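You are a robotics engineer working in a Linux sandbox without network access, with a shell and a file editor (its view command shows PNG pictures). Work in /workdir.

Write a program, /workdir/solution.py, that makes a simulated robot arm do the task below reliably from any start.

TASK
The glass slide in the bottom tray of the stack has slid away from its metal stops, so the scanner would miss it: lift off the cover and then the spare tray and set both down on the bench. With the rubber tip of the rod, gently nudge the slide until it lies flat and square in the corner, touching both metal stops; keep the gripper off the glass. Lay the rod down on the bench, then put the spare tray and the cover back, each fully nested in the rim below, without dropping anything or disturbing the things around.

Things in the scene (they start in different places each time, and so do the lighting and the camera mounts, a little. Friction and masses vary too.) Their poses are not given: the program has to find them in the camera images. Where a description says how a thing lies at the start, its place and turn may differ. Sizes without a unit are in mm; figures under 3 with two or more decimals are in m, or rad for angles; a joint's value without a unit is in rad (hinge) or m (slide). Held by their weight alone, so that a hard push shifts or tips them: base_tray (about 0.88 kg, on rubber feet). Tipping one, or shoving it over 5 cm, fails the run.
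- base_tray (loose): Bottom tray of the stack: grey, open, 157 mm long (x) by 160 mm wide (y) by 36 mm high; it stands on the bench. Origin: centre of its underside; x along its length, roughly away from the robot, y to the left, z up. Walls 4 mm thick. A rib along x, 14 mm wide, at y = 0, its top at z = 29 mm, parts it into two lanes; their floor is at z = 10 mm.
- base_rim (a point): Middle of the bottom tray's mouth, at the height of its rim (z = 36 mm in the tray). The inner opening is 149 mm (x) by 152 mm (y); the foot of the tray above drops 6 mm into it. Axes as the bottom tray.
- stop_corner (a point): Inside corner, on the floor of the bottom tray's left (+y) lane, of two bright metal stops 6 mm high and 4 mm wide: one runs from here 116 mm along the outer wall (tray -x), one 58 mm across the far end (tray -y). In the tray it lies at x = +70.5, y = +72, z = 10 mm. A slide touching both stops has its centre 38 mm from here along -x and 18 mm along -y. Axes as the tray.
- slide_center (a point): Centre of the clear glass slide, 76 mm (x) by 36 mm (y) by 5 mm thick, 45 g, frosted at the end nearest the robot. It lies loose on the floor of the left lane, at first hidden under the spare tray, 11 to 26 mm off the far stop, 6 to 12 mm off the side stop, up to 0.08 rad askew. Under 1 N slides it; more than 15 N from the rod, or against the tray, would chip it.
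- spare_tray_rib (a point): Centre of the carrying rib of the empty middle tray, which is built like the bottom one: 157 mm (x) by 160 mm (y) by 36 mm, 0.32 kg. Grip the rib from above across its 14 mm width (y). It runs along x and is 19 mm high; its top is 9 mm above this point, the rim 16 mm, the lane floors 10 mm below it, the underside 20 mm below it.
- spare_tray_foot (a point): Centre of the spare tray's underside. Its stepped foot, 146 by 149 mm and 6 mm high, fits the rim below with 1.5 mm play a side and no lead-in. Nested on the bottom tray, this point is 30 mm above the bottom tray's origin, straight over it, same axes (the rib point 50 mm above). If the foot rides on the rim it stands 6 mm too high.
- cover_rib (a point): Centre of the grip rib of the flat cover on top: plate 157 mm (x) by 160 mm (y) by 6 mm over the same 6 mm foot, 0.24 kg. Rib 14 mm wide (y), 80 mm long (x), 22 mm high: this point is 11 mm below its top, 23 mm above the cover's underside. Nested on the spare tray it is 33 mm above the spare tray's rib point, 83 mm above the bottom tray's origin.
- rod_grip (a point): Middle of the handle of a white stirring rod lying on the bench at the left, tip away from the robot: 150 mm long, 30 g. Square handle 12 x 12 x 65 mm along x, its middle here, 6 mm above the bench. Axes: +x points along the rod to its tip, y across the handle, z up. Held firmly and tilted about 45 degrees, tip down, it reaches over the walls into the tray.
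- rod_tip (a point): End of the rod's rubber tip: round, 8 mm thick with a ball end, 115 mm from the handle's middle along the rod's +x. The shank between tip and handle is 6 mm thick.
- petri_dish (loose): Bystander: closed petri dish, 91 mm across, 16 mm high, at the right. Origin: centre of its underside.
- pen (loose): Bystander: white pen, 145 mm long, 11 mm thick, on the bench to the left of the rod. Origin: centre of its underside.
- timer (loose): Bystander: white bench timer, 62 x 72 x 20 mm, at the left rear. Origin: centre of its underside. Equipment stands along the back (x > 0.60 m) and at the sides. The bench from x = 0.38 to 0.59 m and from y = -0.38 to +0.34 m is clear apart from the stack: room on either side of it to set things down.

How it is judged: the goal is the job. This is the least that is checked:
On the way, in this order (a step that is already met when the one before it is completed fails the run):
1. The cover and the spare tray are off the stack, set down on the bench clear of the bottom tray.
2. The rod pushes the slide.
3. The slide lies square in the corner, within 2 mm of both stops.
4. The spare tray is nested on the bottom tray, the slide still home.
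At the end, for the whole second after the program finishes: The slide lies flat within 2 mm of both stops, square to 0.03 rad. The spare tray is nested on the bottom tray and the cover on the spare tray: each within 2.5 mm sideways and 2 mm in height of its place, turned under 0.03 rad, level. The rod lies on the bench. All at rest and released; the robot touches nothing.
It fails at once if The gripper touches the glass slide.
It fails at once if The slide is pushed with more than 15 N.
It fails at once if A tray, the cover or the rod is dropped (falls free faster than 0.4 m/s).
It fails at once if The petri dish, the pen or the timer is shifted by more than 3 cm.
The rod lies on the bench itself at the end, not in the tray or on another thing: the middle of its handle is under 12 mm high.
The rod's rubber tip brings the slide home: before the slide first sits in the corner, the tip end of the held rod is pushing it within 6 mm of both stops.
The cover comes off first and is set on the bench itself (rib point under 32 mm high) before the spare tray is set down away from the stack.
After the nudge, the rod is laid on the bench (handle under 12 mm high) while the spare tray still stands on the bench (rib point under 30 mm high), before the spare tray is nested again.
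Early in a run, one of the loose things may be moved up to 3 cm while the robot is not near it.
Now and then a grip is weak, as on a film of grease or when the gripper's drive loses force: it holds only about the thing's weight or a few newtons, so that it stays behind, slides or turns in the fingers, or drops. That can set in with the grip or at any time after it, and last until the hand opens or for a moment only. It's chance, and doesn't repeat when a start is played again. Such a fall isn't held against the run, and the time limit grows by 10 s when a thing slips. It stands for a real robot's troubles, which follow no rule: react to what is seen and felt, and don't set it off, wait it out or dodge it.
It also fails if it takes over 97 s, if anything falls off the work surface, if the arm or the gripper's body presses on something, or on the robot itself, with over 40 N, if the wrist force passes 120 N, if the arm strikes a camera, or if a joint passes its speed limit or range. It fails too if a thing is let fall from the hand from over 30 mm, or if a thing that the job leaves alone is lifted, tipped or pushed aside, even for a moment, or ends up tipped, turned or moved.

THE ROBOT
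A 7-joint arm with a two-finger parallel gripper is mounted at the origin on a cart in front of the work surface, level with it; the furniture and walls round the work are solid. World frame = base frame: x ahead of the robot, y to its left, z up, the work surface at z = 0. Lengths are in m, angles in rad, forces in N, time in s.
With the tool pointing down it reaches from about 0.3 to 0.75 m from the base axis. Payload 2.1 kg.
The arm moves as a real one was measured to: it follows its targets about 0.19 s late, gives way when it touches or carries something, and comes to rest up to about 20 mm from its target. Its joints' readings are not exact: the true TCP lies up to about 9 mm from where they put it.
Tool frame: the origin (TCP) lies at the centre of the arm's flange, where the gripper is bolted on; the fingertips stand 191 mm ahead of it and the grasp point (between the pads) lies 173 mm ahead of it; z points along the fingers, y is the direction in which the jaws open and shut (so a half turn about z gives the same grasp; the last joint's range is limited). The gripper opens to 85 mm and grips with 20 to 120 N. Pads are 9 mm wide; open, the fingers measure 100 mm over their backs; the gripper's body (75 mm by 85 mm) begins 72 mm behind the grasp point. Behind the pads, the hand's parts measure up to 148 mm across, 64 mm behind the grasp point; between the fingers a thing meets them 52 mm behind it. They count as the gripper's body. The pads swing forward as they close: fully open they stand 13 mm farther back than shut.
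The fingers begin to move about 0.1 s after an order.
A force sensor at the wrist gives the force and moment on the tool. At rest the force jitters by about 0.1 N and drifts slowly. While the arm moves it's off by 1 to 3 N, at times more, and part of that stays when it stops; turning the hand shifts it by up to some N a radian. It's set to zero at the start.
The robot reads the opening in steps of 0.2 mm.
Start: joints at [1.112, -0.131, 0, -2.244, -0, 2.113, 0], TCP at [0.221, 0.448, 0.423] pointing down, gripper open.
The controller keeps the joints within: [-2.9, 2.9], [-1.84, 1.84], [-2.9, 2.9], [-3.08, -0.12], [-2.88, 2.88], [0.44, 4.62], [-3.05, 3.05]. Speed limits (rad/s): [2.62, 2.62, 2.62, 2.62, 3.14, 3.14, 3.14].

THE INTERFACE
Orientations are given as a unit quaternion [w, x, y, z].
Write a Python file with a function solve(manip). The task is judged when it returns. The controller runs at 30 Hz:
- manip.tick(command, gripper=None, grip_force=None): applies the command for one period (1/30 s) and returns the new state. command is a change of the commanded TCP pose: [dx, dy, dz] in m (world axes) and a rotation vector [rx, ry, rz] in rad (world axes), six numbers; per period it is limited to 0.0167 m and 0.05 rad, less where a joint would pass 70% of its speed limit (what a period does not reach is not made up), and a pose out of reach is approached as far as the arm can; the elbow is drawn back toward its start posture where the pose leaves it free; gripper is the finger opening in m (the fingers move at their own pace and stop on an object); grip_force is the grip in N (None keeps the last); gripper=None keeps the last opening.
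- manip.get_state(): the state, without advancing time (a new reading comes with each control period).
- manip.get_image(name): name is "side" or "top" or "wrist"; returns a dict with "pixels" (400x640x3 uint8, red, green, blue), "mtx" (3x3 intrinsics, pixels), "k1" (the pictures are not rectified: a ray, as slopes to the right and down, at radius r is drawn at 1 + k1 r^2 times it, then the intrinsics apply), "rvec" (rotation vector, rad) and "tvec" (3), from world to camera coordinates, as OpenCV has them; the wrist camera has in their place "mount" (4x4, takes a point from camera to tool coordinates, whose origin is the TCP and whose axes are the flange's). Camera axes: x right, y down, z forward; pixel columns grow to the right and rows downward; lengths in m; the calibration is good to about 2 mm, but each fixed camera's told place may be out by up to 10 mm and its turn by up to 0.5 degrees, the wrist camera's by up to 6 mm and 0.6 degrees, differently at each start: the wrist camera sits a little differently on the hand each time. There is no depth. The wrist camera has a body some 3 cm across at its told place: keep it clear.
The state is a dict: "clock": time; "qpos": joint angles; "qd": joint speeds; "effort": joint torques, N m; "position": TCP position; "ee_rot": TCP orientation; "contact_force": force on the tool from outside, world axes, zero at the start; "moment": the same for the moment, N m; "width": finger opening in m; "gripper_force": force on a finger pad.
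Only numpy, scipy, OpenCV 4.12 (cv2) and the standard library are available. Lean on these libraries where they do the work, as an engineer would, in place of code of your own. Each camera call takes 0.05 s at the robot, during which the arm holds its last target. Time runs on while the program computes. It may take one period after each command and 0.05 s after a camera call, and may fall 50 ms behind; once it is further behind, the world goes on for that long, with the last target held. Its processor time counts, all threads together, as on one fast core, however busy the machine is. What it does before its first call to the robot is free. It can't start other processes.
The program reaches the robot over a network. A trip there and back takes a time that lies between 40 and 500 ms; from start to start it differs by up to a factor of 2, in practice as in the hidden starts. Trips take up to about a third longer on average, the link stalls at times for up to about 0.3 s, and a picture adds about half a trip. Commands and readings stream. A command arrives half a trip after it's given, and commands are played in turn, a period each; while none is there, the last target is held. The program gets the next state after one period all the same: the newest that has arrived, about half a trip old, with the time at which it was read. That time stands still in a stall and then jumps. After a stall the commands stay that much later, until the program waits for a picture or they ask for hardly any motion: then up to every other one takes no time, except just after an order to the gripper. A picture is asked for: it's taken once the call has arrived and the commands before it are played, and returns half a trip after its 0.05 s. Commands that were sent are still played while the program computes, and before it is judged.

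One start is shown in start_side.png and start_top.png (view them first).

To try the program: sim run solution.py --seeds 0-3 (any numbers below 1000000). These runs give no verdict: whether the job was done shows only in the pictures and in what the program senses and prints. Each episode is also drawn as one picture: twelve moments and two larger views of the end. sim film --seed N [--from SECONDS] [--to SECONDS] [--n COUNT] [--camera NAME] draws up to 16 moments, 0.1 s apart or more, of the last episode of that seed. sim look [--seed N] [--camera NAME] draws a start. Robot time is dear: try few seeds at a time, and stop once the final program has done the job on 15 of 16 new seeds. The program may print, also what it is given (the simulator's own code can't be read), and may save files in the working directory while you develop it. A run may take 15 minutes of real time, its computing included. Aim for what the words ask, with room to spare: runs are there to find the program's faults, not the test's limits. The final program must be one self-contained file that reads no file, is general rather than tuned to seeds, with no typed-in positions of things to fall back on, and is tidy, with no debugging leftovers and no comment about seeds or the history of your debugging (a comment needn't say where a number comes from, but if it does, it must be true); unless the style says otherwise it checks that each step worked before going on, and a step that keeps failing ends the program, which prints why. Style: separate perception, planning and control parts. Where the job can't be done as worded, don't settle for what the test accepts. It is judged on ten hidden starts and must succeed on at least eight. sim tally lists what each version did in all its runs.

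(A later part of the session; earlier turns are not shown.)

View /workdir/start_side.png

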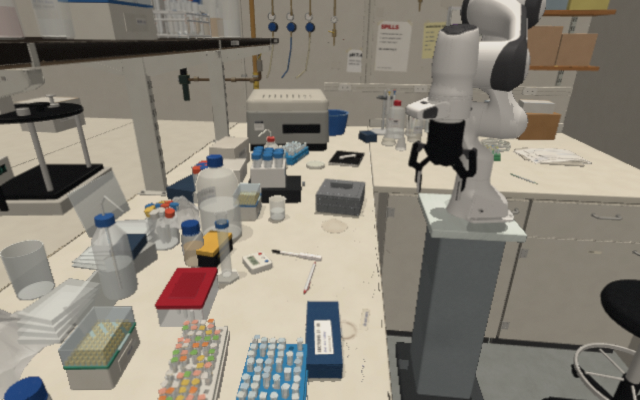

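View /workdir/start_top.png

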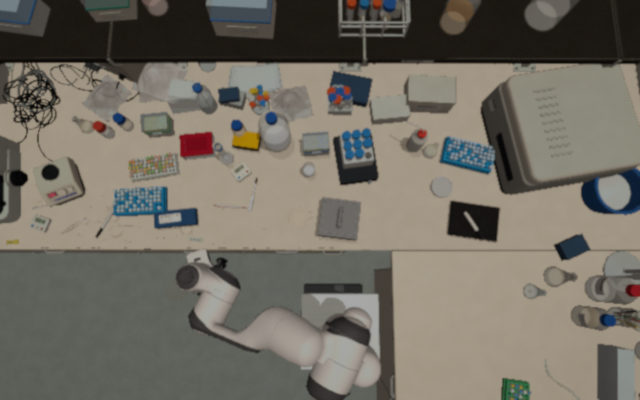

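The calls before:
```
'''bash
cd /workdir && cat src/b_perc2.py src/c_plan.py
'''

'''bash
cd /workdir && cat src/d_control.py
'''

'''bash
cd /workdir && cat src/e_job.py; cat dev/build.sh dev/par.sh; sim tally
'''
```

```text
# ---- trays and cover (origins at the centre of the underside) ----------------

HALF_X, HALF_Y = 78.5, 80.0
NEST_STEP = 0.030                   # from a tray's origin to that of the thing nested in it
FOOT = 0.006
FLOOR = 0.010


@dataclass
class Thing:
    name: str
    edges: object
    boxes: np.ndarray
    height: float                   # of its outline above its origin
    pinch: float                    # height of the fingertips when it is gripped
    weight: float
    pose: np.ndarray = None
    in_hand: np.ndarray = None      # its pose in the flange frame while it is held
    lost: bool = False              # it got away and has to be searched for

    def fit(self, view, guess, spread, others=(), about=(0, 0, 0)):
        fit = fit_edges(view, guess, self.edges, spread, self.boxes, solids_of(others), about)
        note(self.name, fit.pose, fit.support, fit.count)  # DEV
        return fit


def solids_of(things):
    return [(thing.pose, thing.boxes) for thing in things if thing.pose is not None]


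def tray_edges(eye):
    """The outline, lip included, and the lanes' dark liners; sizes are fitted to pictures."""
    liners = [rectangle((68.4, 28.4), 10, side * 41.5, (9, 4), DARKER, 0.7) for side in (-1, 1)]
    return np.vstack([outline(eye, (79.25, 80.75), 6, 36.4, 3.9, piece=(10, 4.5)), *liners])


def cover_edges(eye):
    return outline(eye, (HALF_X, HALF_Y), 6, 12, 2.5, piece=10, inside=PLAIN)


def make_tray(name):
    boxes = [box(73, 74.5, (0, 10)), box(74.5, 6.5, (10, 28.5))]
    for side in (-1, 1):
        boxes += [box((side * 74.5, side * 78), 79.5, (6.5, 35.5)),
                  box(78, (side * 76, side * 79.5), (6.5, 35.5))]
    return Thing(name, tray_edges, np.array(boxes), 0.036, 0.014, 3.1)


def make_cover():
    boxes = [box(73, 74.5, (0, 6)), box(78, 79.5, (6.5, 11.5)), box(40, 7, (12, 34))]
    return Thing("cover", cover_edges, np.array(boxes), 0.012, 0.017, 2.35)


def find_outline(view, plane, reach, turns, cell=0.003):
    """Best (score, pose) of a tray-sized rectangle in the x-y plane of the frame `plane`."""
    size = int((np.hypot(*reach) + 0.095) / cell)
    ticks = np.arange(-size, size + 1) * cell
    grid = np.stack([*np.meshgrid(ticks, ticks, indexing="ij"), np.zeros((len(ticks),) * 2)], -1)
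    sides = np.round(np.array([HALF_X, HALF_Y]) / 1000 / cell).astype(int)
    best = (-1.0, plane)
    for turn in turns:
        points = apply(pose(yaw=turn), grid)
        plan = cv2.GaussianBlur(view.sample(view.project(apply(plane, points))), (0, 0), 0.7)
        found = []
        for axis in (0, 1):
            slope = np.linalg.norm(np.gradient(plan, axis=axis), axis=-1)
            run = 2 * sides[1 - axis] - 3
            lines = cv2.blur(slope / (slope + 4.0), (run, 1) if axis == 0 else (1, run))
            found += [np.roll(lines, side * sides[axis], axis) for side in (-1, 1)]
        score = (np.mean(found, axis=0) + np.min(found, axis=0)) / 2
        score *= (np.abs(points[..., :2]) <= reach).all(-1)
        spot = np.unravel_index(score.argmax(), score.shape)
        if score[spot] > best[0]:
            best = (score[spot], plane @ pose(*points[spot], turn))
    return best


def search_flat_thing(view, thing, guesses, others):
    """Best fit of a tray or the cover within some centimetres of any of the guessed poses."""
    best, tray = Fit(None, 0.0, 0), make_tray("tray")
    for guess in guesses:
        _, found = find_outline(view, guess @ pose(z=thing.height), (0.06, 0.06),
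                                  np.arange(-0.24, 0.25, 0.06))
        slant = 0.006 if len(guesses) == 1 else 0.04
        fit = thing.fit(view, found @ pose(z=-thing.height),
                        [0.003, 0.003, 0.005, slant, slant, 0.03])
        if fit.support <= best.support or fit.count < 30:
            continue
        # All three have the same outline: tell them apart by their insides and places.
        if thing.height < tray.height:
            as_tray = fit.pose @ pose(z=thing.height - tray.height)
            mistaken = tray.fit(view, as_tray, [0.001] * 3 + [0.005] * 3).support > 0.6
        else:
            mistaken = any(np.linalg.norm(fit.pose[:3, 3] - other.pose[:3, 3]) < 0.015
                           for other in others)
        if not mistaken:
            best = fit
    return best


# ---- the slide (origin at the centre of its underside) ----------------------

SLIDE_HALF = np.array([0.038, 0.018])
STOP_CORNER = np.array([0.0705, 0.072])


def slide_edges(eye):
    """The two sides away from the stops, which stand out against the dark liner."""
    edges = outline(eye, 1000 * SLIDE_HALF, 0, 5, 1.7, piece=5, inside=BRIGHTER)
    edges = edges[(edges[:, 0] + edges[:, 3] < -0.073) | (edges[:, 1] + edges[:, 4] < -0.033)]
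    if eye[1] < -0.05:              # the long side's face shows, dimmer than the top
        edges = np.vstack([edges, line((-36, -18, 4.1), (36, -18, 4.1), 5, BRIGHTER)])
    return edges


def find_slide(view, tray, others):
    """The slide's pose in the tray: the bright patch in the left lane, refined on its edges."""
    xs, ys = np.arange(-0.068, 0.0701, 0.001), np.arange(0.014, 0.0711, 0.001)
    grid = np.stack([*np.meshgrid(xs, ys, indexing="ij"), np.full((len(xs), len(ys)), FLOOR + 0.004)], -1)
    points = apply(tray.pose, grid)
    solids = solids_of([tray, *others])
    seen = view.sees(points.reshape(-1, 3), solids).reshape(grid.shape[:2])
    grey = np.log(view.sample(view.project(points)).mean(-1) + 5)
    if seen.mean() < 0.4:
        raise StepFailed("the slide's lane is hidden")
    dark, bright = np.percentile(grey[seen], [15, 88])
    votes = np.clip((grey - dark) / max(bright - dark, 0.1) * 4 - 2, -1, 1) * seen
    score = cv2.blur(votes.astype(np.float32), (35, 75), borderType=cv2.BORDER_CONSTANT)
    spot = grid[np.unravel_index(score.argmax(), score.shape)]
    fit = fit_edges(view, tray.pose @ pose(spot[0], spot[1], FLOOR), slide_edges,
                    [0.002, 0.002, 1e-4, 1e-4, 1e-4, 0.06], others=solids)
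    note('slide', inv(tray.pose) @ fit.pose, fit.support, fit.count, float(bright - dark))  # DEV
    if bright - dark < 0.3 or fit.support < 0.4:
        raise StepFailed("the slide cannot be made out in its lane")
    return inv(tray.pose) @ fit.pose


def slide_gaps(slide):
    """Widest gaps between the slide's sides and the far and the side stop."""
    corners = apply(slide, np.c_[np.array([[1, 1], [1, -1], [-1, 1]]) * SLIDE_HALF, np.zeros(3)])
    return STOP_CORNER - [corners[:2, 0].min(), corners[::2, 1].min()]


# ---- the rod (origin in the middle of its handle) ---------------------------

BALL = np.array([0.111, 0.0, 0.0])  # centre of the tip's ball end
BALL_RADIUS = 0.004
RUBBER_START = 88.7


def rod_edges(eye):
    """The rod's outline and the ends of its parts, as seen from the eye."""
    facing = unit(eye * [0, 1, 1])
    across = np.cross(facing, [1, 0, 0])
    forward = unit(np.cross(across, eye - BALL))

    def at(x, offset):
        return offset + [x, 0, 0]

    edges = []
    for side in (-1, 1):
        out = side * across
        corner = 5.7 * np.sign(out)
        edges += [line(at(91, 4 * out), at(111, 4 * out), 5, BRIGHTER if side > 0 else DARKER),
                  line(at(37, 3 * out), at(85, 3 * out), 8),
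                  line(at(-33, corner), at(28, corner), 8),
                  line(at(111, 3.9 * forward + 0.2 * out), at(111, 3.5 * forward + 2 * out)),
                  line(at(111, 3.5 * forward + 2 * out), at(111, 2 * forward + 3.5 * out)),
                  line(at(RUBBER_START, 3 * facing), at(RUBBER_START, 2.2 * facing + 2.2 * out))]
    for x in (-34.6, 29.6):
        edges.append(line((x, -4.5, 5.7), (x, 4.5, 5.7), 3))
    return np.vstack(edges)


def rubber_in_place(view, rod):
    """Whether the white shank gives way to the black tip where this pose of the rod has it."""
    spots = np.outer(RUBBER_START + np.array([-9, -6, -3, 7, 10, 13]), [0.001, 0, 0])
    grey = view.sample(view.project(apply(rod, spots))[None])[0].mean(-1)
    return grey[:3].min() > 1.5 * grey[3:].max()


def make_rod():
    boxes = [box((-34, 29), 5, 5), box((29, 88), 2, 2), box((88, 112), 2.8, 2.8)]
    return Thing("rod", rod_edges, np.array(boxes), 0.006, 0.0, 0.3)


def find_rod(view, height, others):
    """Best fit of the rod, lying level at this height, to any black patch of its tip's size."""
    grey = view.rgb.mean(-1)
    around = cv2.morphologyEx(grey, cv2.MORPH_CLOSE, np.ones((21, 21), np.uint8))
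    best = Fit(None, 0.0, 0)
    for level in (0.42, 0.55):
        dark = cv2.morphologyEx((grey < level * around) * view.open, cv2.MORPH_OPEN, np.ones((3, 3)))
        for contour in cv2.findContours(dark, cv2.RETR_LIST, cv2.CHAIN_APPROX_NONE)[0]:
            if len(contour) < 16:
                continue
            points = view.on_level(contour, height)
            middle = points.mean(0)
            axes = np.linalg.svd(points[:, :2] - middle[:2], full_matrices=False)[2]
            length, width = np.ptp(points[:, :2] @ axes.T, axis=0)
            if not (0.017 < length < 0.034 and 0.004 < width < 0.013):
                continue
            for axis in (axes[0], -axes[0]):
                guess = pose(*middle, np.arctan2(axis[1], axis[0])) @ pose(-0.102)
                fit = fit_edges(view, guess, rod_edges, [0.002, 0.001, 0.004, 0.005, 0.008, 0.08],
                                others=solids_of(others), about=(0.102, 0, 0))
                if fit.support * fit.count > best.support * best.count:
                    best = fit
        if best.support > 0.6 and best.count > 30:
            break
    return best


# =============================================================================
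# Planning
# =============================================================================

DOWN = pose(roll=np.pi)             # hand pointing down, its x axis along the frame's
FINGERTIPS = 0.1905                 # ahead of the flange, nearly shut
CLEAR_X, CLEAR_Y = (0.38, 0.59), (-0.38, 0.34)      # the free part of the bench
EQUIPMENT_X = 0.60
TRAVEL_HEIGHT = 0.12                # fingertips pass over the whole stack
ROD_GRIP = np.array([0.008, 0.0, -0.002])           # fingertips on the handle
ROD_GRIP_TILT = 0.6                 # of the hand, so that the camera sees the held tip
ROD_PUSH_TILT = 1.1                 # of the rod, tip down


def hand_at(frame, *place):
    """Flange pose with the fingertips at (x, y, z, yaw, pitch) in the frame."""
    return frame @ pose(*place) @ DOWN @ pose(z=-FINGERTIPS)


def upright(frame):
    return pose(*coords(frame)[:4])


def overlook(thing, extra=0.0):
    """Flange pose from which the wrist camera sees all of a tray or the cover from above."""
    x, y, z, yaw = coords(thing.pose)[:4]
    return hand_at(pose(x, y, max(z + thing.height + 0.10, TRAVEL_HEIGHT) + extra, yaw), 0.04)


def footprint_gaps(first, second):
    """Gaps between tray footprints, for all pairs of two lists of (x, y, yaw)."""
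    first, second = np.asarray(first)[:, None], np.asarray(second)[None]
    dx, dy, turn = np.moveaxis(first - second, -1, 0)
    half = max(HALF_X, HALF_Y) / 1000
    extent = half * (1 + np.abs(np.cos(turn)) + np.abs(np.sin(turn)))
    angles = [spots[..., 2] + quarter for spots in (first, second) for quarter in (0, np.pi / 2)]
    return np.max([np.abs(dx * np.cos(a) + dy * np.sin(a)) for a in angles], axis=0) - extent


def parking_spot(stack, parked, rod, leave_room):
    """A place on the free bench, clear of the stack and the things parked already.

    With `leave_room` it leaves another such place between it and the stack, or
    to the right of the stack.
    """
    taken = np.array([coords(frame)[[0, 1, 3]] for frame in [stack, *parked]])
    _, stack_y, stack_yaw = taken[0]
    left = CLEAR_Y[1] if rod is None else min(CLEAR_Y[1], apply(rod, [BALL, -0.3 * BALL])[:, 1].min() - 0.03)
    spots = np.array([(np.mean(CLEAR_X), y, share * np.clip(stack_yaw, -0.3, 0.3))
                      for y in np.arange(*CLEAR_Y, 0.005) for share in (0, 1)])
    y, yaw = spots[:, 1], spots[:, 2]
    half = HALF_Y / 1000 * (np.cos(yaw) + np.abs(np.sin(yaw)))
    room = np.min([footprint_gaps(spots, taken).min(1), y - half - CLEAR_Y[0] + 0.005,
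                   left - y - half, np.full(len(y), 0.035)], axis=0)
    distance = np.abs(y - stack_y)
    cost = 0.02 * distance + 0.002 * np.abs(yaw - stack_yaw)
    if leave_room:
        same_side = np.outer(y - stack_y, y - stack_y) > 0
        in_order = np.where(same_side, distance[:, None] > distance, y[:, None] > y)
        both = np.minimum(footprint_gaps(spots, spots), np.minimum(room[:, None], room))
        score = np.where(in_order, both - cost[:, None] - cost, -1.0).max(1)
    else:
        score = room - cost
    best = score.argmax()
    if room[best] < 0.002:
        raise GiveUp("there is no room on the bench to set things down")
    return pose(spots[best, 0], y[best], stack[2, 3], yaw[best])


def peeking_offset(lower):
    """Shift of a thing held over a tray that lets the camera see that tray's near corners."""
    far = apply(lower, [[HALF_X / 1000, side * HALF_Y / 1000, 0] for side in (-1, 1)])[:, 0].max()
    forward = np.clip(EQUIPMENT_X + 0.003 - far, 0.0, 0.022)
    return pose(forward, 0.0 if forward > 0.014 else -0.03)


def resting_guesses(thing, below):
    """Poses near which a dropped tray or cover may lie: on the bench, on `below`, or leaning on it."""
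    x, y, _, yaw = coords(thing.pose)[:4]
    top = below.pose[2, 3]
    guesses = [pose(x, y, 0.0, yaw)]
    aside = y - below.pose[1, 3]
    if abs(aside) < 0.12:
        guesses.append(pose(x, y, top + NEST_STEP + FOOT / 2, yaw))
    if 0.04 < abs(aside) < 0.2:
        for slant in np.arange(0.2, 2 * (top + 0.036) / 0.15, 0.15):
            guesses.append(pose(x, y, 0.075 * np.sin(slant), yaw, 0.0, -np.sign(aside) * slant))
    return guesses


def rod_grasp(rod, height=0.0, back=0.0):
    return raised(hand_at(rod, *(ROD_GRIP - [back, 0, 0]), np.pi, ROD_GRIP_TILT), height)


def rod_over(tray, in_hand, x, y, clearance):
    """Flange pose that has the rod's ball at (x, y) in the tray, this far above the floor.

    The rod comes down steeply from over the left wall, which leaves the slide in view.
    """
    ball = pose(x, y, FLOOR + BALL_RADIUS + clearance, -np.pi / 2, ROD_PUSH_TILT)
    return tray @ ball @ pose(*-BALL) @ inv(in_hand)


def plan_push(slide, axis):
    """Where (x, y in the tray) the ball starts and ends a push along the tray's axis 0 or 1.

    The long side is pushed at its middle, which squares the slide against the side
    stop.  The end is pushed off centre and a little to the left, which keeps it there.
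    """
    stand_off, press = 0.005, 0.0042
    home = STOP_CORNER - 2 * SLIDE_HALF - BALL_RADIUS
    if axis == 1:
        start = apply(slide, [0, -SLIDE_HALF[1] - BALL_RADIUS - stand_off, 0])[:2]
        start[1] = max(start[1], 0.014)                 # clear of the tray's rib
        return start, np.array([start[0], home[1] + press])
    start = apply(slide, [-SLIDE_HALF[0] - BALL_RADIUS - stand_off, -0.008, 0])[:2]
    return start, np.array([home[0] + press, start[1] + max(slide_gaps(slide)[1], 0) + 0.0015])
```

```text
# =============================================================================
# Control
# =============================================================================

PERIOD = 1 / 30

# Links as modified Denavit-Hartenberg parameters (a, d, alpha).
LINKS = [(0, 0.333, 0), (0, 0, -np.pi / 2), (0, 0.316, np.pi / 2), (0.0825, 0, np.pi / 2),
         (-0.0825, 0.384, -np.pi / 2), (0, 0, np.pi / 2), (0.088, 0.107, np.pi / 2)]

# The arm is a spring and damper, part per joint and part at the flange, with
# dry friction in every joint.  The figures were fitted to logged motion.
JOINT_SPRING = np.diag([40.0, 30, 50, 25, 35, 25, 10])
JOINT_DAMPER = np.diag([4.0, 6, 5, 5, 3, 2, 1])
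FLANGE_SPRING = np.diag([400.0] * 3 + [15.0] * 3)
FLANGE_DAMPER = np.diag([37.0] * 3 + [2.0] * 3)
JOINT_INERTIA = np.diag([0.4, 0.7, 0.3, 0.1, 0.06, 0.05, 0.035])
FLANGE_INERTIA = np.diag([4.2] * 3 + [0.0] * 3)
FRICTION = np.array([0.92, 1.12, 0.75, 1.0, 0.80, 0.73, 0.52])
SPRING_BIAS = np.array([-0.489, 0.219, 0.654, -0.326, -0.168, -0.314, 0.018])
UNCARRIED_WEIGHT = 2.46
EFFORT_BIAS = np.array([-0.448, -0.06, 0.578, -2.295, -0.143, 0.361, -0.01])
LINK_MOMENTS = np.array([[0, 0], [-0.437, -34.548], [6.321, 0.002], [-7.504, 23.553],
                         [-0.757, 0.923], [2.026, -2.729], [-0.099, 0.12]])


def kinematics(joints):
    """Flange pose, Jacobian and the efforts that hold the arm's weight."""
    frame, frames = np.eye(4), []
    for (a, d, alpha), angle in zip(LINKS, joints):
        ca, sa, c, s = np.cos(alpha), np.sin(alpha), np.cos(angle), np.sin(angle)
        frame = frame @ np.array([[c, -s, 0, a], [s * ca, c * ca, -sa, -d * sa],
                                  [s * sa, c * sa, ca, d * ca], [0, 0, 0, 1]])
        frames.append(frame)
    frames = np.array(frames)
    axes, origins = frames[:, :3, 2], frames[:, :3, 3]
    jacobian = np.vstack([np.cross(axes, frame[:3, 3] - origins).T, axes.T])
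    moments = np.einsum("lij,lj->li", frames[:, :3, :2], LINK_MOMENTS)
    outboard = np.cumsum(moments[::-1], axis=0)[::-1]
    return frame, jacobian, np.cross(axes, outboard)[:, 2] + EFFORT_BIAS


def reach_for(joints, flange):
    """Joint angles near the given ones that put the flange there, and the Jacobian."""
    for _ in range(3):
        frame, jacobian, _ = kinematics(joints)
        miss = difference(flange, frame)
        joints = joints + np.linalg.pinv(jacobian, 1e-3) @ miss
        if np.abs(miss).max() < 0.02:
            break
    return joints, jacobian


class Arm:
    """Makes the flange follow a reference pose to within a millimetre or so.

    The command leads the reference by the spring deflection that friction,
    damping, inertia and the load call for; a slow integrator trims the rest.
    """
    TURN_SPEED = 1.3
    JOINT_SPEEDS = np.array([1.4] * 4 + [1.7] * 3)
    TRIM_GAIN = 1.6
    TRIM_LIMIT = np.array([0.015] * 3 + [0.08] * 3)

    def __init__(self, manip):
        self.manip = manip
        self.read(manip.get_state())
        self.command = self.reference = self.flange
        self.history = deque([(self.reference, np.zeros(6))] * 40, maxlen=40)
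        self.trips = []
        self.lag = 6                # periods from a command to the reading that shows it
        self.trim = np.zeros(6)
        self.touching = False       # the integrator rests while contact may cause the error
        self.slide_sign = np.zeros(7)
        self.point = pose(z=FINGERTIPS)     # the point of the hand that paths are made for
        self.load = 0.0
        self.held_width = None
        self.order = {}

    def read(self, state):
        self.state = state
        self.clock = state["clock"]
        self.width = state["width"]
        self.force = np.asarray(state["contact_force"])
        self.flange, self.jacobian, self.weight_effort = kinematics(state["qpos"])

    # ---- one period ---------------------------------------------------------

    def step(self, reference):
        velocity = difference(reference, self.reference) / PERIOD
        acceleration = np.clip((velocity - self.history[-1][1]) / PERIOD, -3, 3)
        self.reference = reference
        self.history.append((reference, velocity))
        error = self.tracking_error()
        _, jacobian = reach_for(self.state["qpos"], self.command)
        lead = self.deflection(jacobian, velocity, acceleration, error) + self.trim

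        # Stay inside the controller's limits, so that no part of a command is lost.
        change = difference(displaced(reference, lead), self.command)
        joint_rates = np.linalg.pinv(jacobian) @ change / PERIOD
        change /= max(1.0, np.linalg.norm(change[:3]) / 0.0165, np.linalg.norm(change[3:]) / 0.0495,
                      np.abs(joint_rates / self.JOINT_SPEEDS).max() / 1.12)
        self.command = displaced(self.command, change)

        before = self.clock
        self.read(self.manip.tick(change, **self.order))
        self.order = {}
        if self.clock > before and not self.touching:
            self.trim = np.clip(self.trim + self.TRIM_GAIN * PERIOD * error,
                                -self.TRIM_LIMIT, self.TRIM_LIMIT)
        if self.held_width is not None and self.width < self.held_width - 0.004:
            self.held_width = None
            raise StepFailed("it slipped out of the fingers")

    def tracking_error(self):
        """Error of the newest reading, less what a wrong guess of the lag could explain."""
        scale = np.array([1, 1, 1, 0.25, 0.25, 0.25])
        recent = [self.history[-1 - i][1] * scale for i in range(self.lag - 2, self.lag + 4)]
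        velocity = max(recent, key=np.linalg.norm)
        speed = np.linalg.norm(velocity)
        if speed > 0.07:
            return np.zeros(6)
        error = difference(self.history[-1 - self.lag][0], self.flange) * scale
        error -= velocity * (error @ velocity) / (speed ** 2 + 0.003 ** 2)
        return np.clip(error, -0.004, 0.004) / scale

    def deflection(self, jac, velocity, acceleration, error):
        inverse = np.linalg.pinv(jac)
        spring = JOINT_SPRING + jac.T @ FLANGE_SPRING @ jac
        damper = JOINT_DAMPER + jac.T @ FLANGE_DAMPER @ jac
        inertia = JOINT_INERTIA + jac.T @ FLANGE_INERTIA @ jac
        rates = inverse @ velocity
        wanted = rates + spring @ inverse @ error / np.diag(damper)

        # The elbow's swing cannot be commanded: find the swing rate that agrees
        # with the efforts, and with it the way each joint is going to slide.
        swing = np.linalg.svd(jac)[2][-1]
        give = np.linalg.solve(spring, swing)
        drag = give @ damper @ swing
        net = self.state["effort"] - self.weight_effort - self.load * self.jacobian[2]
        tension = give @ net + drag * (swing @ self.state["qd"])
        swing_rates = 0.004 * np.sinh(np.linspace(-5, 5, 81))
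        signs = np.clip((wanted + np.outer(swing_rates, swing)) / 0.002, -1, 1)
        rate = np.interp(tension, signs @ (give * FRICTION) + drag * swing_rates, swing_rates)
        sign = np.clip((wanted + rate * swing) / 0.002, -1, 1)
        self.slide_sign += np.clip(sign - self.slide_sign, -0.5, 0.5)

        torque = (SPRING_BIAS + FRICTION * self.slide_sign + damper @ (rates + rate * swing)
                  + inertia @ inverse @ acceleration + (UNCARRIED_WEIGHT + self.load) * jac[2])
        return jac @ np.linalg.solve(spring, torque)

    # ---- motions ------------------------------------------------------------

    def move(self, *legs, blend=0.4, until=None):
        """Follow legs of (flange pose, speed), rounding the corners over `blend` seconds.

        Stops early, and returns True, when until() holds.
        """
        to_flange = inv(self.point @ DOWN)

        def path_coords(flange):
            out = coords(flange @ self.point @ DOWN)
            out[3] = (out[3] + 2.0) % (2 * np.pi) - 2.0     # the turns the last joint can reach
            return out

        knots, times = [path_coords(self.reference)], [0.0]
        joints, _ = reach_for(self.state["qpos"], self.reference)
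        for target, speed in legs:
            span = path_coords(target) - knots[-1]
            length, turn = np.linalg.norm(span[:3]), np.linalg.norm(span[3:])
            pieces = 1 + int(turn / 0.3 + length / 0.2)
            for _ in range(pieces):
                knots.append(knots[-1] + span / pieces)
                before, (joints, _) = joints, reach_for(joints, pose(*knots[-1]) @ to_flange)
                times.append(times[-1] + max(length / pieces / speed, turn / pieces / self.TURN_SPEED,
                                             np.abs((joints - before) / self.JOINT_SPEEDS).max(), 1e-3))
        window = np.hanning(round(blend / PERIOD) + 2)[1:-1]
        clock = np.arange(2 - len(window), np.ceil(times[-1] / PERIOD) + len(window)) * PERIOD
        path = [np.convolve(np.interp(clock, times, axis), window / window.sum(), "valid")
                for axis in np.transpose(knots)]
        for point in np.transpose(path):
            self.step(pose(*point) @ to_flange)
            if until is not None and until():
                return True
        return False

    def halt(self):
        """Slow down to a stop from an interrupted move."""
        velocity = self.history[-1][1]
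        if velocity.any():
            for share in (0.8, 0.6, 0.4, 0.2):
                self.step(displaced(self.reference, velocity * share * PERIOD))

    def relax(self):
        """Take the place where the hand is as the place where it should be."""
        self.reference = self.flange
        self.history.extend([(self.reference, np.zeros(6))] * 40)

    def wait(self, seconds):
        for _ in range(round(seconds / PERIOD)):
            self.step(self.reference)

    def wait_until(self, condition, timeout):
        for _ in range(round(timeout / PERIOD)):
            if condition():
                return True
            self.step(self.reference)
        return condition()

    def miss(self):
        """Twist, at the working point, from where the hand is to where it should be."""
        return difference(self.reference @ self.point, self.flange @ self.point)

    def speed(self):
        twist = self.jacobian @ self.state["qd"]
        return np.linalg.norm(twist[:3]) + 0.2 * np.linalg.norm(twist[3:])

    def rest(self):
        """Wait until the readings show the end of the last move and the arm has stopped."""
        self.wait(self.lag * PERIOD)
        self.wait_until(lambda: self.speed() < 0.004, 0.6)

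    def settle(self, tolerance, timeout=1.5):
        """Wait until the working point is within the tolerance of its place."""
        def close():
            miss = self.miss()
            return max(np.linalg.norm(miss[:3]), 0.1 * np.linalg.norm(miss[3:])) < tolerance

        self.wait(self.lag * PERIOD)
        t0, m0 = self.clock, self.miss() * 1e3  # DEV
        self.wait_until(close, timeout)
        note('settle', m0, self.miss() * 1e3, self.clock - t0, 'trim', self.trim * 1e3)  # DEV

    # ---- gripper and cameras ------------------------------------------------

    def fingers(self, width, force=None):
        """Order an opening; the order goes out with the next command."""
        self.order = {"gripper": width, "grip_force": force}

    def grip(self, force):
        """Close on a rib or handle and, from now on, watch that it stays there."""
        self.fingers(0.0, force)
        self.wait_until(lambda: self.width < 0.003 or self.state["gripper_force"] > 0.8 * force, 1.3)
        self.wait(0.1)
        note('grip', self.width * 1e3, float(self.state["gripper_force"]), self.miss() * 1e3)  # DEV
        if not 0.003 < self.width < 0.017:
            raise StepFailed("the fingers did not close on it")
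        if self.state["gripper_force"] < 0.5 * force:
            raise StepFailed("the grip is weak")
        self.held_width = self.width

    def release(self, opening):
        self.held_width, self.load = None, 0.0
        self.fingers(opening)
        if not self.wait_until(lambda: self.width > 0.02, 1.5):
            raise GiveUp("the gripper does not open")

    def picture(self, name):
        """A picture and the flange pose when it was taken."""
        before = self.clock
        shot = self.manip.get_image(name)
        self.read(self.manip.get_state())
        self.trips.append(self.clock - before - 0.05)
        self.lag = int(np.clip(round(np.percentile(self.trips, 35) / PERIOD) + 2, 3, 24))
        self.history.extend([(self.reference, np.zeros(6))] * self.lag)
        return shot, displaced(self.flange, -0.04 * self.jacobian @ self.state["qd"])
```

```text
# =============================================================================
# The job
# =============================================================================

FAST, BRISK, SLOW, PUSH = 0.36, 0.15, 0.035, 0.018      # m/s
RIB_OPENING, ROD_OPENING = 0.036, 0.028
RIB_FORCE, ROD_FORCE = 80.0, 100.0
LIFT = 0.019                        # a lifted thing's foot clears the rim by 13 mm
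HOME_GAP = 0.0008                   # the camera cannot tell a smaller gap from touching
NEAR = np.array([0.003, 0.003, 0.003, 0.007, 0.007, 0.012])
GOOD_FIT = 0.62


class Job:
    def __init__(self, manip):
        self.arm = Arm(manip)
        self.base, self.spare = make_tray("bottom tray"), make_tray("spare tray")
        self.cover, self.rod = make_cover(), make_rod()
        self.mount = None
        self.held = None
        self.spots = {}             # where each thing goes on the bench
        self.stack = None           # the bottom tray's pose as found with the hand upright
        self.slide = None           # in the bottom tray
        self.slide_home = False

    def run(self):
        self.attempt("find the stack", self.survey)
        self.attempt("set the cover aside", self.set_aside, self.cover, self.spare)
        self.attempt("set the spare tray aside", self.set_aside, self.spare, self.base)
        self.attempt("nudge the slide home and lay the rod down", self.use_rod)
        self.attempt("nest the spare tray", self.put_back, self.spare, self.base)
        self.attempt("nest the cover", self.put_back, self.cover, self.spare)
        self.arm.move(*self.rise())
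        self.arm.rest()

    def attempt(self, title, step, *things, tries=4):
        for _ in range(tries):
            try:
                step(*things)
                print(f"{self.arm.clock:5.1f} s  done: {title}")
                return
            except StepFailed as trouble:
                reason = str(trouble)
                print(f"{self.arm.clock:5.1f} s  trouble while trying to {title}: {reason}")
                self.free_hand()
        raise GiveUp(f"could not {title} in {tries} tries: {reason}")

    # ---- shared moves -------------------------------------------------------

    def look(self):
        self.arm.wait(0.07)
        shot, flange = self.arm.picture("wrist")
        view = wrist_view(shot, flange, self.mount, self.arm.width)
        if self.held is not None:
            self.held.pose = flange @ self.held.in_hand
        return view

    def rise(self, height=TRAVEL_HEIGHT):
        """The leg that takes the working point straight up to this height."""
        lack = height - (self.arm.reference @ self.arm.point)[2, 3]
        return [(raised(self.arm.reference, max(lack, 0.0)), 0.25)]

    def take(self, thing, force):
        """Close the fingers on a thing and let the arm go where the grip draws it."""
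        arm = self.arm
        arm.touching = True
        arm.grip(force)
        arm.relax()
        self.held, thing.in_hand, arm.load = thing, inv(arm.flange) @ thing.pose, thing.weight

    def press_down(self, legs, free_force, depth=0.004):
        """Follow the legs, whose last ends at the expected surface, on down until it is felt."""
        arm = self.arm
        arm.touching = True
        *approach, (surface, speed) = legs
        arm.move(*approach, (raised(surface, -depth), speed))
        for _ in range(4):
            arm.rest()
            note('press', arm.miss() * 1e3, arm.force - free_force)  # DEV
            if (arm.force[2] - free_force[2]) / (1.5 + arm.load / 3) - arm.miss()[2] / 0.004 > 1:
                return
            arm.move((raised(arm.reference, -0.004), SLOW), blend=0.2)
        raise StepFailed("no surface was felt under it")

    def let_go(self):
        arm, thing = self.arm, self.held
        arm.relax()
        arm.release(ROD_OPENING if thing is self.rod else RIB_OPENING)
        thing.pose = arm.flange @ thing.in_hand
        self.held, arm.point, arm.touching = None, pose(z=FINGERTIPS), False

    def free_hand(self):
        """After trouble: put down what is still held, and mark it to be searched for."""
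        arm, thing = self.arm, self.held
        try:
            arm.halt()
            if thing is not None and arm.held_width is not None:
                if thing is self.rod:
                    self.lay_down_loose_rod()
                else:
                    arm.touching, start = True, arm.force[2]
                    arm.move((raised(arm.reference, -0.1), SLOW), until=lambda: arm.force[2] - start > 3.5)
                    arm.rest()
                    arm.relax()
        except StepFailed as trouble:
            print(f"{arm.clock:5.1f} s  while putting it down: {trouble}")
        if thing is not None:
            thing.pose, thing.lost = arm.flange @ thing.in_hand, True
        if self.mount is not None:
            arm.release(ROD_OPENING)
        self.held, arm.point, arm.touching = None, pose(z=FINGERTIPS), False

    # ---- trays and cover ----------------------------------------------------

    def survey(self):
        arm = self.arm
        shot, flange = arm.picture("wrist")
        mount = calibrate_mount(shot, arm.width)
        rod = find_rod(wrist_view(shot, flange, mount, arm.width), self.rod.height, [])
        if rod.support > 0.68:
            self.rod.pose = upright(rod.pose)
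        top = pose(np.mean(CLEAR_X), np.mean(CLEAR_Y), 2 * NEST_STEP + self.cover.height)
        score, outline = find_outline(fixed_view(arm.picture("top")[0]), top, (0.085, 0.22),
                                      np.arange(-0.4, 0.41, 0.08), cell=0.004)
        note('top', float(score), outline, rod.pose, rod.support)  # DEV
        if score < 0.45:
            raise StepFailed("the top camera shows no stack on the bench")
        self.cover.pose = outline @ pose(z=-self.cover.height)
        self.mount = mount

    def locate(self, thing, below):
        """Go and look at a tray or the cover from above, and update its pose."""
        self.arm.fingers(RIB_OPENING + 0.02)
        self.arm.move(*self.rise(), (overlook(thing, 0.04 * thing.lost), FAST))
        view = self.look()
        fit = Fit(None, 0.0, 0)
        if below.pose is not None and not thing.lost:
            fit = thing.fit(view, thing.pose, NEAR)
        if fit.support < 0.78:
            guesses = resting_guesses(thing, below) if thing.lost else [upright(thing.pose)]
            fit = search_flat_thing(view, thing, guesses, [below] if thing.lost else [])
        if fit.support < GOOD_FIT:
            thing.lost = below.pose is not None
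            raise StepFailed(f"the {thing.name} is not in sight")
        thing.pose = fit.pose

    def pick_up(self, thing, clear_of):
        """Grip the rib and lift the thing until it can pass over the tray `clear_of`."""
        arm = self.arm
        arm.fingers(RIB_OPENING)
        arm.move((hand_at(thing.pose, 0, 0, 0.055), 0.25), (hand_at(thing.pose, 0, 0, thing.pinch), 0.1))
        arm.settle(0.002, 0.8)
        self.take(thing, RIB_FORCE)
        thing.lost = False
        x, y, z, yaw = coords(thing.pose)[:4]
        carried = thing.pose.copy() if tilt(thing.pose) < 0.03 else pose(x, y, z, yaw)
        carried[2, 3] = max(z + 0.013, clear_of.pose[2, 3] + NEST_STEP + LIFT)
        arm.move((raised(arm.reference, 0.008), 0.06), (carried @ inv(thing.in_hand), BRISK), blend=0.3)
        arm.touching = False
        if self.check_hold(self.look()):
            raise StepFailed("it is sliding in the fingers")

    def check_hold(self, view):
        """Measure the held tray's or cover's pose in the hand; True if it has slipped."""
        thing, grip = self.held, pose(z=0.021)
        spread = np.array([0.002, 0.0015, 0.002, 0.006, 0.008, 0.007])
        fit = thing.fit(view, thing.pose, spread, about=grip[:3, 3])
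        for pitch in (0.0, 0.15, -0.15, 0.3, -0.3):
            if fit.support > 0.7:
                break
            other = thing.fit(view, thing.pose @ grip @ pose(pitch=pitch) @ inv(grip),
                              spread * [3, 1, 3, 2, 6, 2], about=grip[:3, 3])
            if other.support > fit.support + 0.12:
                fit = other
        if fit.support < 0.55:
            raise StepFailed("it is not in the fingers as it was gripped")
        change = coords(inv(thing.pose @ grip) @ fit.pose @ grip)
        note('in hand', inv(view.flange) @ fit.pose, 'change', change * 1e3)  # DEV
        thing.pose, thing.in_hand = fit.pose, inv(view.flange) @ fit.pose
        return abs(change[0]) > 0.008 or abs(change[2]) > 0.005 or abs(change[4]) > 0.07

    def set_aside(self, thing, below):
        arm = self.arm
        self.locate(thing, below)
        if thing.name not in self.spots:    # it has not been off the stack yet
            below.pose = thing.pose @ pose(z=-NEST_STEP)
            self.base.pose = self.stack = below.pose @ pose(z=-NEST_STEP * (below is self.spare))
            parked = [] if thing is self.cover else [self.cover.pose]
            self.spots[thing.name] = parking_spot(self.base.pose, parked, self.rod.pose, not parked)
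        spot = self.spots[thing.name]
        self.pick_up(thing, below)
        down = spot @ inv(thing.in_hand)
        height = arm.reference[2, 3] - down[2, 3]
        self.press_down([(raised(down, height), FAST), (raised(down, 0.01), BRISK), (down, SLOW)], arm.force)
        self.let_go()
        self.check_resting(thing, spot, 0.008)

    def check_resting(self, thing, place, leeway):
        """Confirm that a thing just let go lies level at the height of `place`."""
        fit = thing.fit(self.look(), thing.pose, [0.002, 0.002, 0.003, 0.02, 0.02, 0.01])
        offset = coords(inv(place) @ fit.pose)
        note('resting', offset * 1e3)  # DEV
        thing.pose = fit.pose
        if fit.support < GOOD_FIT or abs(offset[2]) > leeway or np.abs(offset[4:]).max() > 0.035:
            thing.lost = True
            raise StepFailed("it does not lie level in its place")

    def put_back(self, thing, below):
        arm = self.arm
        self.locate(thing, below)
        self.pick_up(thing, below)
        x, y, _, yaw = coords(below.pose)[:4]
        _, _, z, _, pitch, roll = coords(self.stack)
        below.pose = pose(x, y, z + NEST_STEP * (below is self.spare), yaw, pitch, roll)
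        correction = np.zeros(2)
        for _ in range(4):
            hover = below.pose @ peeking_offset(below.pose) @ pose(z=NEST_STEP + LIFT - 0.002)
            arm.move((hover @ inv(thing.in_hand), FAST))
            arm.wait(0.15)
            view = self.look()
            self.check_hold(view)
            fit = below.fit(view, below.pose, NEAR * [1.3, 1.3, 0.7, 0.4, 0.3, 1], [thing])
            if fit.support < GOOD_FIT or fit.count < 15:
                raise StepFailed(f"the {below.name} is not in sight under it")
            below.pose = fit.pose
            nest = below.pose @ pose(z=NEST_STEP)
            nested = nest @ pose(*correction) @ inv(thing.in_hand)
            arm.move((raised(nested, 0.011), 0.08), blend=0.3)
            arm.settle(0.0005)
            free_force, free_moment = arm.force, np.asarray(arm.state["moment"])
            self.press_down([(nested, SLOW)], free_force, 0.003)
            proud = arm.flange[2, 3] - nested[2, 3]
            note('nest', proud * 1e3, np.asarray(arm.state["moment"]) - free_moment)  # DEV
            if proud < FOOT / 3:
                self.let_go()
                self.check_resting(thing, nest, FOOT / 2)
                return
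            # Its foot rides on the rim: the moment shows on which side.
            push = arm.force - free_force
            moment = np.asarray(arm.state["moment"]) - free_moment
            moment -= np.cross((arm.flange @ thing.in_hand)[:3, 3] - arm.flange[:3, 3], push)
            side = nest[:2, :2].T @ np.array([-moment[1], moment[0]]) / push[2]
            correction -= 0.001 * np.clip(side / 0.07, -1, 1)
            print(f"{arm.clock:5.1f} s  the {thing.name} rides on the rim; lifting it to try again")
            arm.move((raised(nested, LIFT - 0.002), 0.08), blend=0.3)
            arm.touching = False
        raise StepFailed("its foot keeps riding on the rim")

    # ---- rod and slide ------------------------------------------------------

    def use_rod(self):
        self.locate_rod()
        if self.slide_home:         # it got away on the way back, and lies on the bench
            return
        self.pick_up_rod()
        self.seat_slide()
        self.lay_down_rod()

    def locate_rod(self):
        arm, rod = self.arm, self.rod
        arm.fingers(ROD_OPENING + 0.02)
        if rod.pose is None:        # not seen yet: look left of the free part of the bench
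            rod.pose, rod.lost = pose(np.mean(CLEAR_X), CLEAR_Y[1] + 0.05), True
        legs = self.rise()
        for _ in range(3):
            x, y, _, yaw = coords(rod.pose)[:4]
            expected = pose(x, y, rod.height + self.base.pose[2, 3], yaw)
            arm.move(*legs, (rod_grasp(expected, 0.12 if rod.lost else 0.07, 0.03), FAST))
            fit = find_rod(self.look(), expected[2, 3], [self.cover, self.spare, self.base])
            note('rod', fit.pose, fit.support, fit.count)  # DEV
            if fit.support < GOOD_FIT:
                rod.lost = True
                raise StepFailed("the rod is not in sight")
            offset = coords(inv(expected) @ fit.pose)
            close = not rod.lost and np.hypot(*offset[:2]) < 0.025 and abs(offset[3]) < 0.15
            rod.pose, rod.lost, legs = upright(fit.pose), False, []
            if close:
                break

    def pick_up_rod(self):
        arm, rod = self.arm, self.rod
        arm.fingers(ROD_OPENING)
        arm.move((rod_grasp(rod.pose, 0.025), BRISK), (rod_grasp(rod.pose), 0.06))
        arm.settle(0.0012, 1.0)
        self.spots[rod.name] = rod.pose
        self.take(rod, ROD_FORCE)
        arm.move((raised(arm.reference, 0.05), BRISK), blend=0.3)
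        arm.touching = False
        self.check_rod(self.look())
        arm.point = pose(*apply(rod.in_hand, BALL))

    def check_rod(self, view):
        """Measure the rod's pose in the hand, which must still be much as it was gripped."""
        rod = self.rod
        fit = rod.fit(view, rod.pose, [0.0015, 0.0008, 0.0008, 0.002, 0.015, 0.008], about=ROD_GRIP)
        note('in hand', inv(view.flange) @ fit.pose, 'change', coords(inv(rod.pose) @ fit.pose) * 1e3, rubber_in_place(view, fit.pose))  # DEV
        if fit.support < 0.35 or not rubber_in_place(view, fit.pose):
            raise StepFailed("the rod has moved in the fingers")
        rod.pose, rod.in_hand = fit.pose, inv(view.flange) @ fit.pose

    def ball_at(self, place, clearance):
        return rod_over(self.base.pose, self.rod.in_hand, *place, clearance)

    def look_at_slide(self, spread):
        """Update the rod in the hand, the bottom tray and the slide from one picture."""
        view = self.look()
        self.check_rod(view)
        fit = self.base.fit(view, self.base.pose, spread, [self.rod])
        if fit.support < GOOD_FIT:
            fit = search_flat_thing(view, self.base, [upright(self.base.pose)], [])
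        if fit.support < GOOD_FIT:
            raise StepFailed("the bottom tray is not in sight")
        self.base.pose = fit.pose
        self.slide = find_slide(view, self.base, [self.rod])
        note('gaps', slide_gaps(self.slide) * 1e3, 'ball', apply(inv(self.base.pose) @ self.rod.pose, BALL) * 1e3)  # DEV

    def seat_slide(self):
        arm = self.arm
        arm.move(*self.rise(0.065), (self.ball_at((-0.035, 0.02), 0.05), FAST))
        arm.wait(0.1)
        self.look_at_slide(NEAR * [2, 2, 1.3, 1.3, 1.3, 1.3])
        floor = None
        for _ in range(6):
            gaps = slide_gaps(self.slide)
            if floor is not None and gaps.max() < HOME_GAP:
                self.slide_home = True
                return
            axis = int(floor is None or gaps[1] > (HOME_GAP if gaps[0] < HOME_GAP else 0.002))
            start, end = plan_push(self.slide, axis)
            if floor is None:
                arm.move((self.ball_at(start, 0.035), BRISK), (self.ball_at(start, 0.009), 0.1))
                floor = self.feel_floor(start)
            else:
                here = apply(inv(self.base.pose) @ arm.reference @ self.rod.in_hand, BALL)[:2]
                corner = np.minimum(here, start)        # round the slide's near right corner
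                arm.move((self.ball_at(corner, floor + 0.004), 0.08),
                         (self.ball_at(start, floor + 0.002), 0.08), blend=0.3)
            self.push(start, end, floor + 0.0012)
            self.look_at_slide(NEAR / 2)
        if slide_gaps(self.slide).max() > 2 * HOME_GAP:
            raise StepFailed("the slide does not come to lie against both stops")
        self.slide_home = True

    def feel_floor(self, place):
        """Touch the lane's floor with the tip; returns its height over what the camera made it."""
        arm = self.arm
        arm.settle(0.0015, 0.8)
        arm.touching, free = True, arm.force[2]
        if not arm.move((self.ball_at(place, -0.006), 0.014), blend=0.2,
                        until=lambda: arm.force[2] - free > 1.0):
            arm.rest()
            if arm.force[2] - free < 1.0:
                raise StepFailed("the tip did not feel the floor of the lane")
        ball = apply(inv(self.base.pose) @ arm.flange @ self.rod.in_hand, BALL)
        floor = ball[2] - FLOOR - BALL_RADIUS
        note('floor', floor * 1e3, arm.force[2] - free)  # DEV
        if floor > 0.004:
            raise StepFailed("the tip met something above the floor of the lane")
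        return floor

    def push(self, start, end, clearance):
        arm = self.arm
        arm.move((self.ball_at(start, clearance), 0.05), blend=0.2)
        arm.wait(0.15)
        arm.touching = False
        arm.settle(0.001, 0.8)
        arm.touching, free = True, arm.force
        arm.move((self.ball_at(end, clearance), PUSH), blend=0.25,
                 until=lambda: np.linalg.norm(arm.force - free) > 4.0)
        arm.rest()
        note('pushed', arm.miss() * 1e3, arm.force - free)  # DEV
        axis = np.abs(end - start).argmax()
        arm.move((self.ball_at(end - 0.011 * np.eye(2)[axis], clearance + 0.001), 0.05), blend=0.25)
        arm.touching = False

    def lay_down_rod(self):
        arm, rod = self.arm, self.rod
        spot = self.spots[rod.name]
        arm.move(*self.rise(0.07), (raised(spot, 0.06) @ inv(rod.in_hand), FAST),
                 (raised(spot, 0.02) @ inv(rod.in_hand), BRISK))
        self.check_rod(self.look())
        self.press_down([(raised(spot, 0.008) @ inv(rod.in_hand), 0.08), (spot @ inv(rod.in_hand), SLOW)],
                        arm.force, 0.003)
        self.let_go()

    def lay_down_loose_rod(self):
        """Lay the rod back in its place even if it hangs or swings in the fingers."""
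        arm, spot = self.arm, self.spots[self.rod.name]
        arm.point, arm.touching = pose(z=FINGERTIPS), True
        length = BALL[0] - ROD_GRIP[0]
        fingertips = (arm.reference @ arm.point)[:3, 3]
        legs = []
        if np.linalg.norm(fingertips[:2] - spot[:2, 3]) > 0.05:
            legs = [*self.rise(0.16), (rod_grasp(spot, 0.16, -0.8 * length), FAST)]
            fingertips[2] = 0.16
        steepest = np.arcsin(np.clip((fingertips[2] - spot[2, 3]) / length, 0.0, 0.98))
        arc = [(rod_grasp(spot, length * np.sin(a) + 0.002, length * (np.cos(a) - 1)), 0.12)
               for a in np.linspace(steepest, 0, 5)]
        arm.move(*legs, arc[0])
        arm.fingers(0.0, 20.0)      # lightly, so that the bench can turn it
        arm.held_width = None
        arm.move(*arc[1:])
        arm.rest()
        self.rod.in_hand = inv(rod_grasp(spot)) @ spot


def solve(manip):
    try:
        Job(manip).run()
    except GiveUp as reason:
        print(f"Stopped: {reason}")
cd /workdir; cat src/*.py | grep -v '# DEV$' > solution.py; cat src/*.py dev/logger.py $1 > dev/run.py
# par.sh program seeds...
p=$1; shift; mkdir -p /workdir/out; cd /workdir
printf '%s\n' "$@" | xargs -P 4 -I{} sh -c "sim run $p --seeds {} > out/{}.txt 2>&1"
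for s in "$@"; do grep -E "^seed.*ran|peaks|trouble|Stopped|rides|while putting|Error|error|LOG|fail" out/$s.txt; done
version 1, dev/probe1.py: 1 runs, on seeds 1; peak wrist force 1 N, highest fall 0 mm, largest shift of a thing to be left alone 0 mm
version 2, dev/probe2.py: 1 runs, on seeds 2; peak wrist force 1 N, highest fall 0 mm, largest shift of a thing to be left alone 0 mm
version 3, dev/probe3.py: 1 runs, on seeds 1; peak wrist force 9 N, highest fall 0 mm, largest shift of a thing to be left alone 0 mm
version 4, dev/run.py: 1 runs, on seeds 3; peak wrist force 10 N, highest fall 0 mm, largest shift of a thing to be left alone 0 mm
version 5, dev/run.py: 4 runs, on seeds 4-5,8,11; peak wrist force 11 N, highest fall 0 mm, largest shift of a thing to be left alone 0 mm
The program as it stands hasn't run.
```

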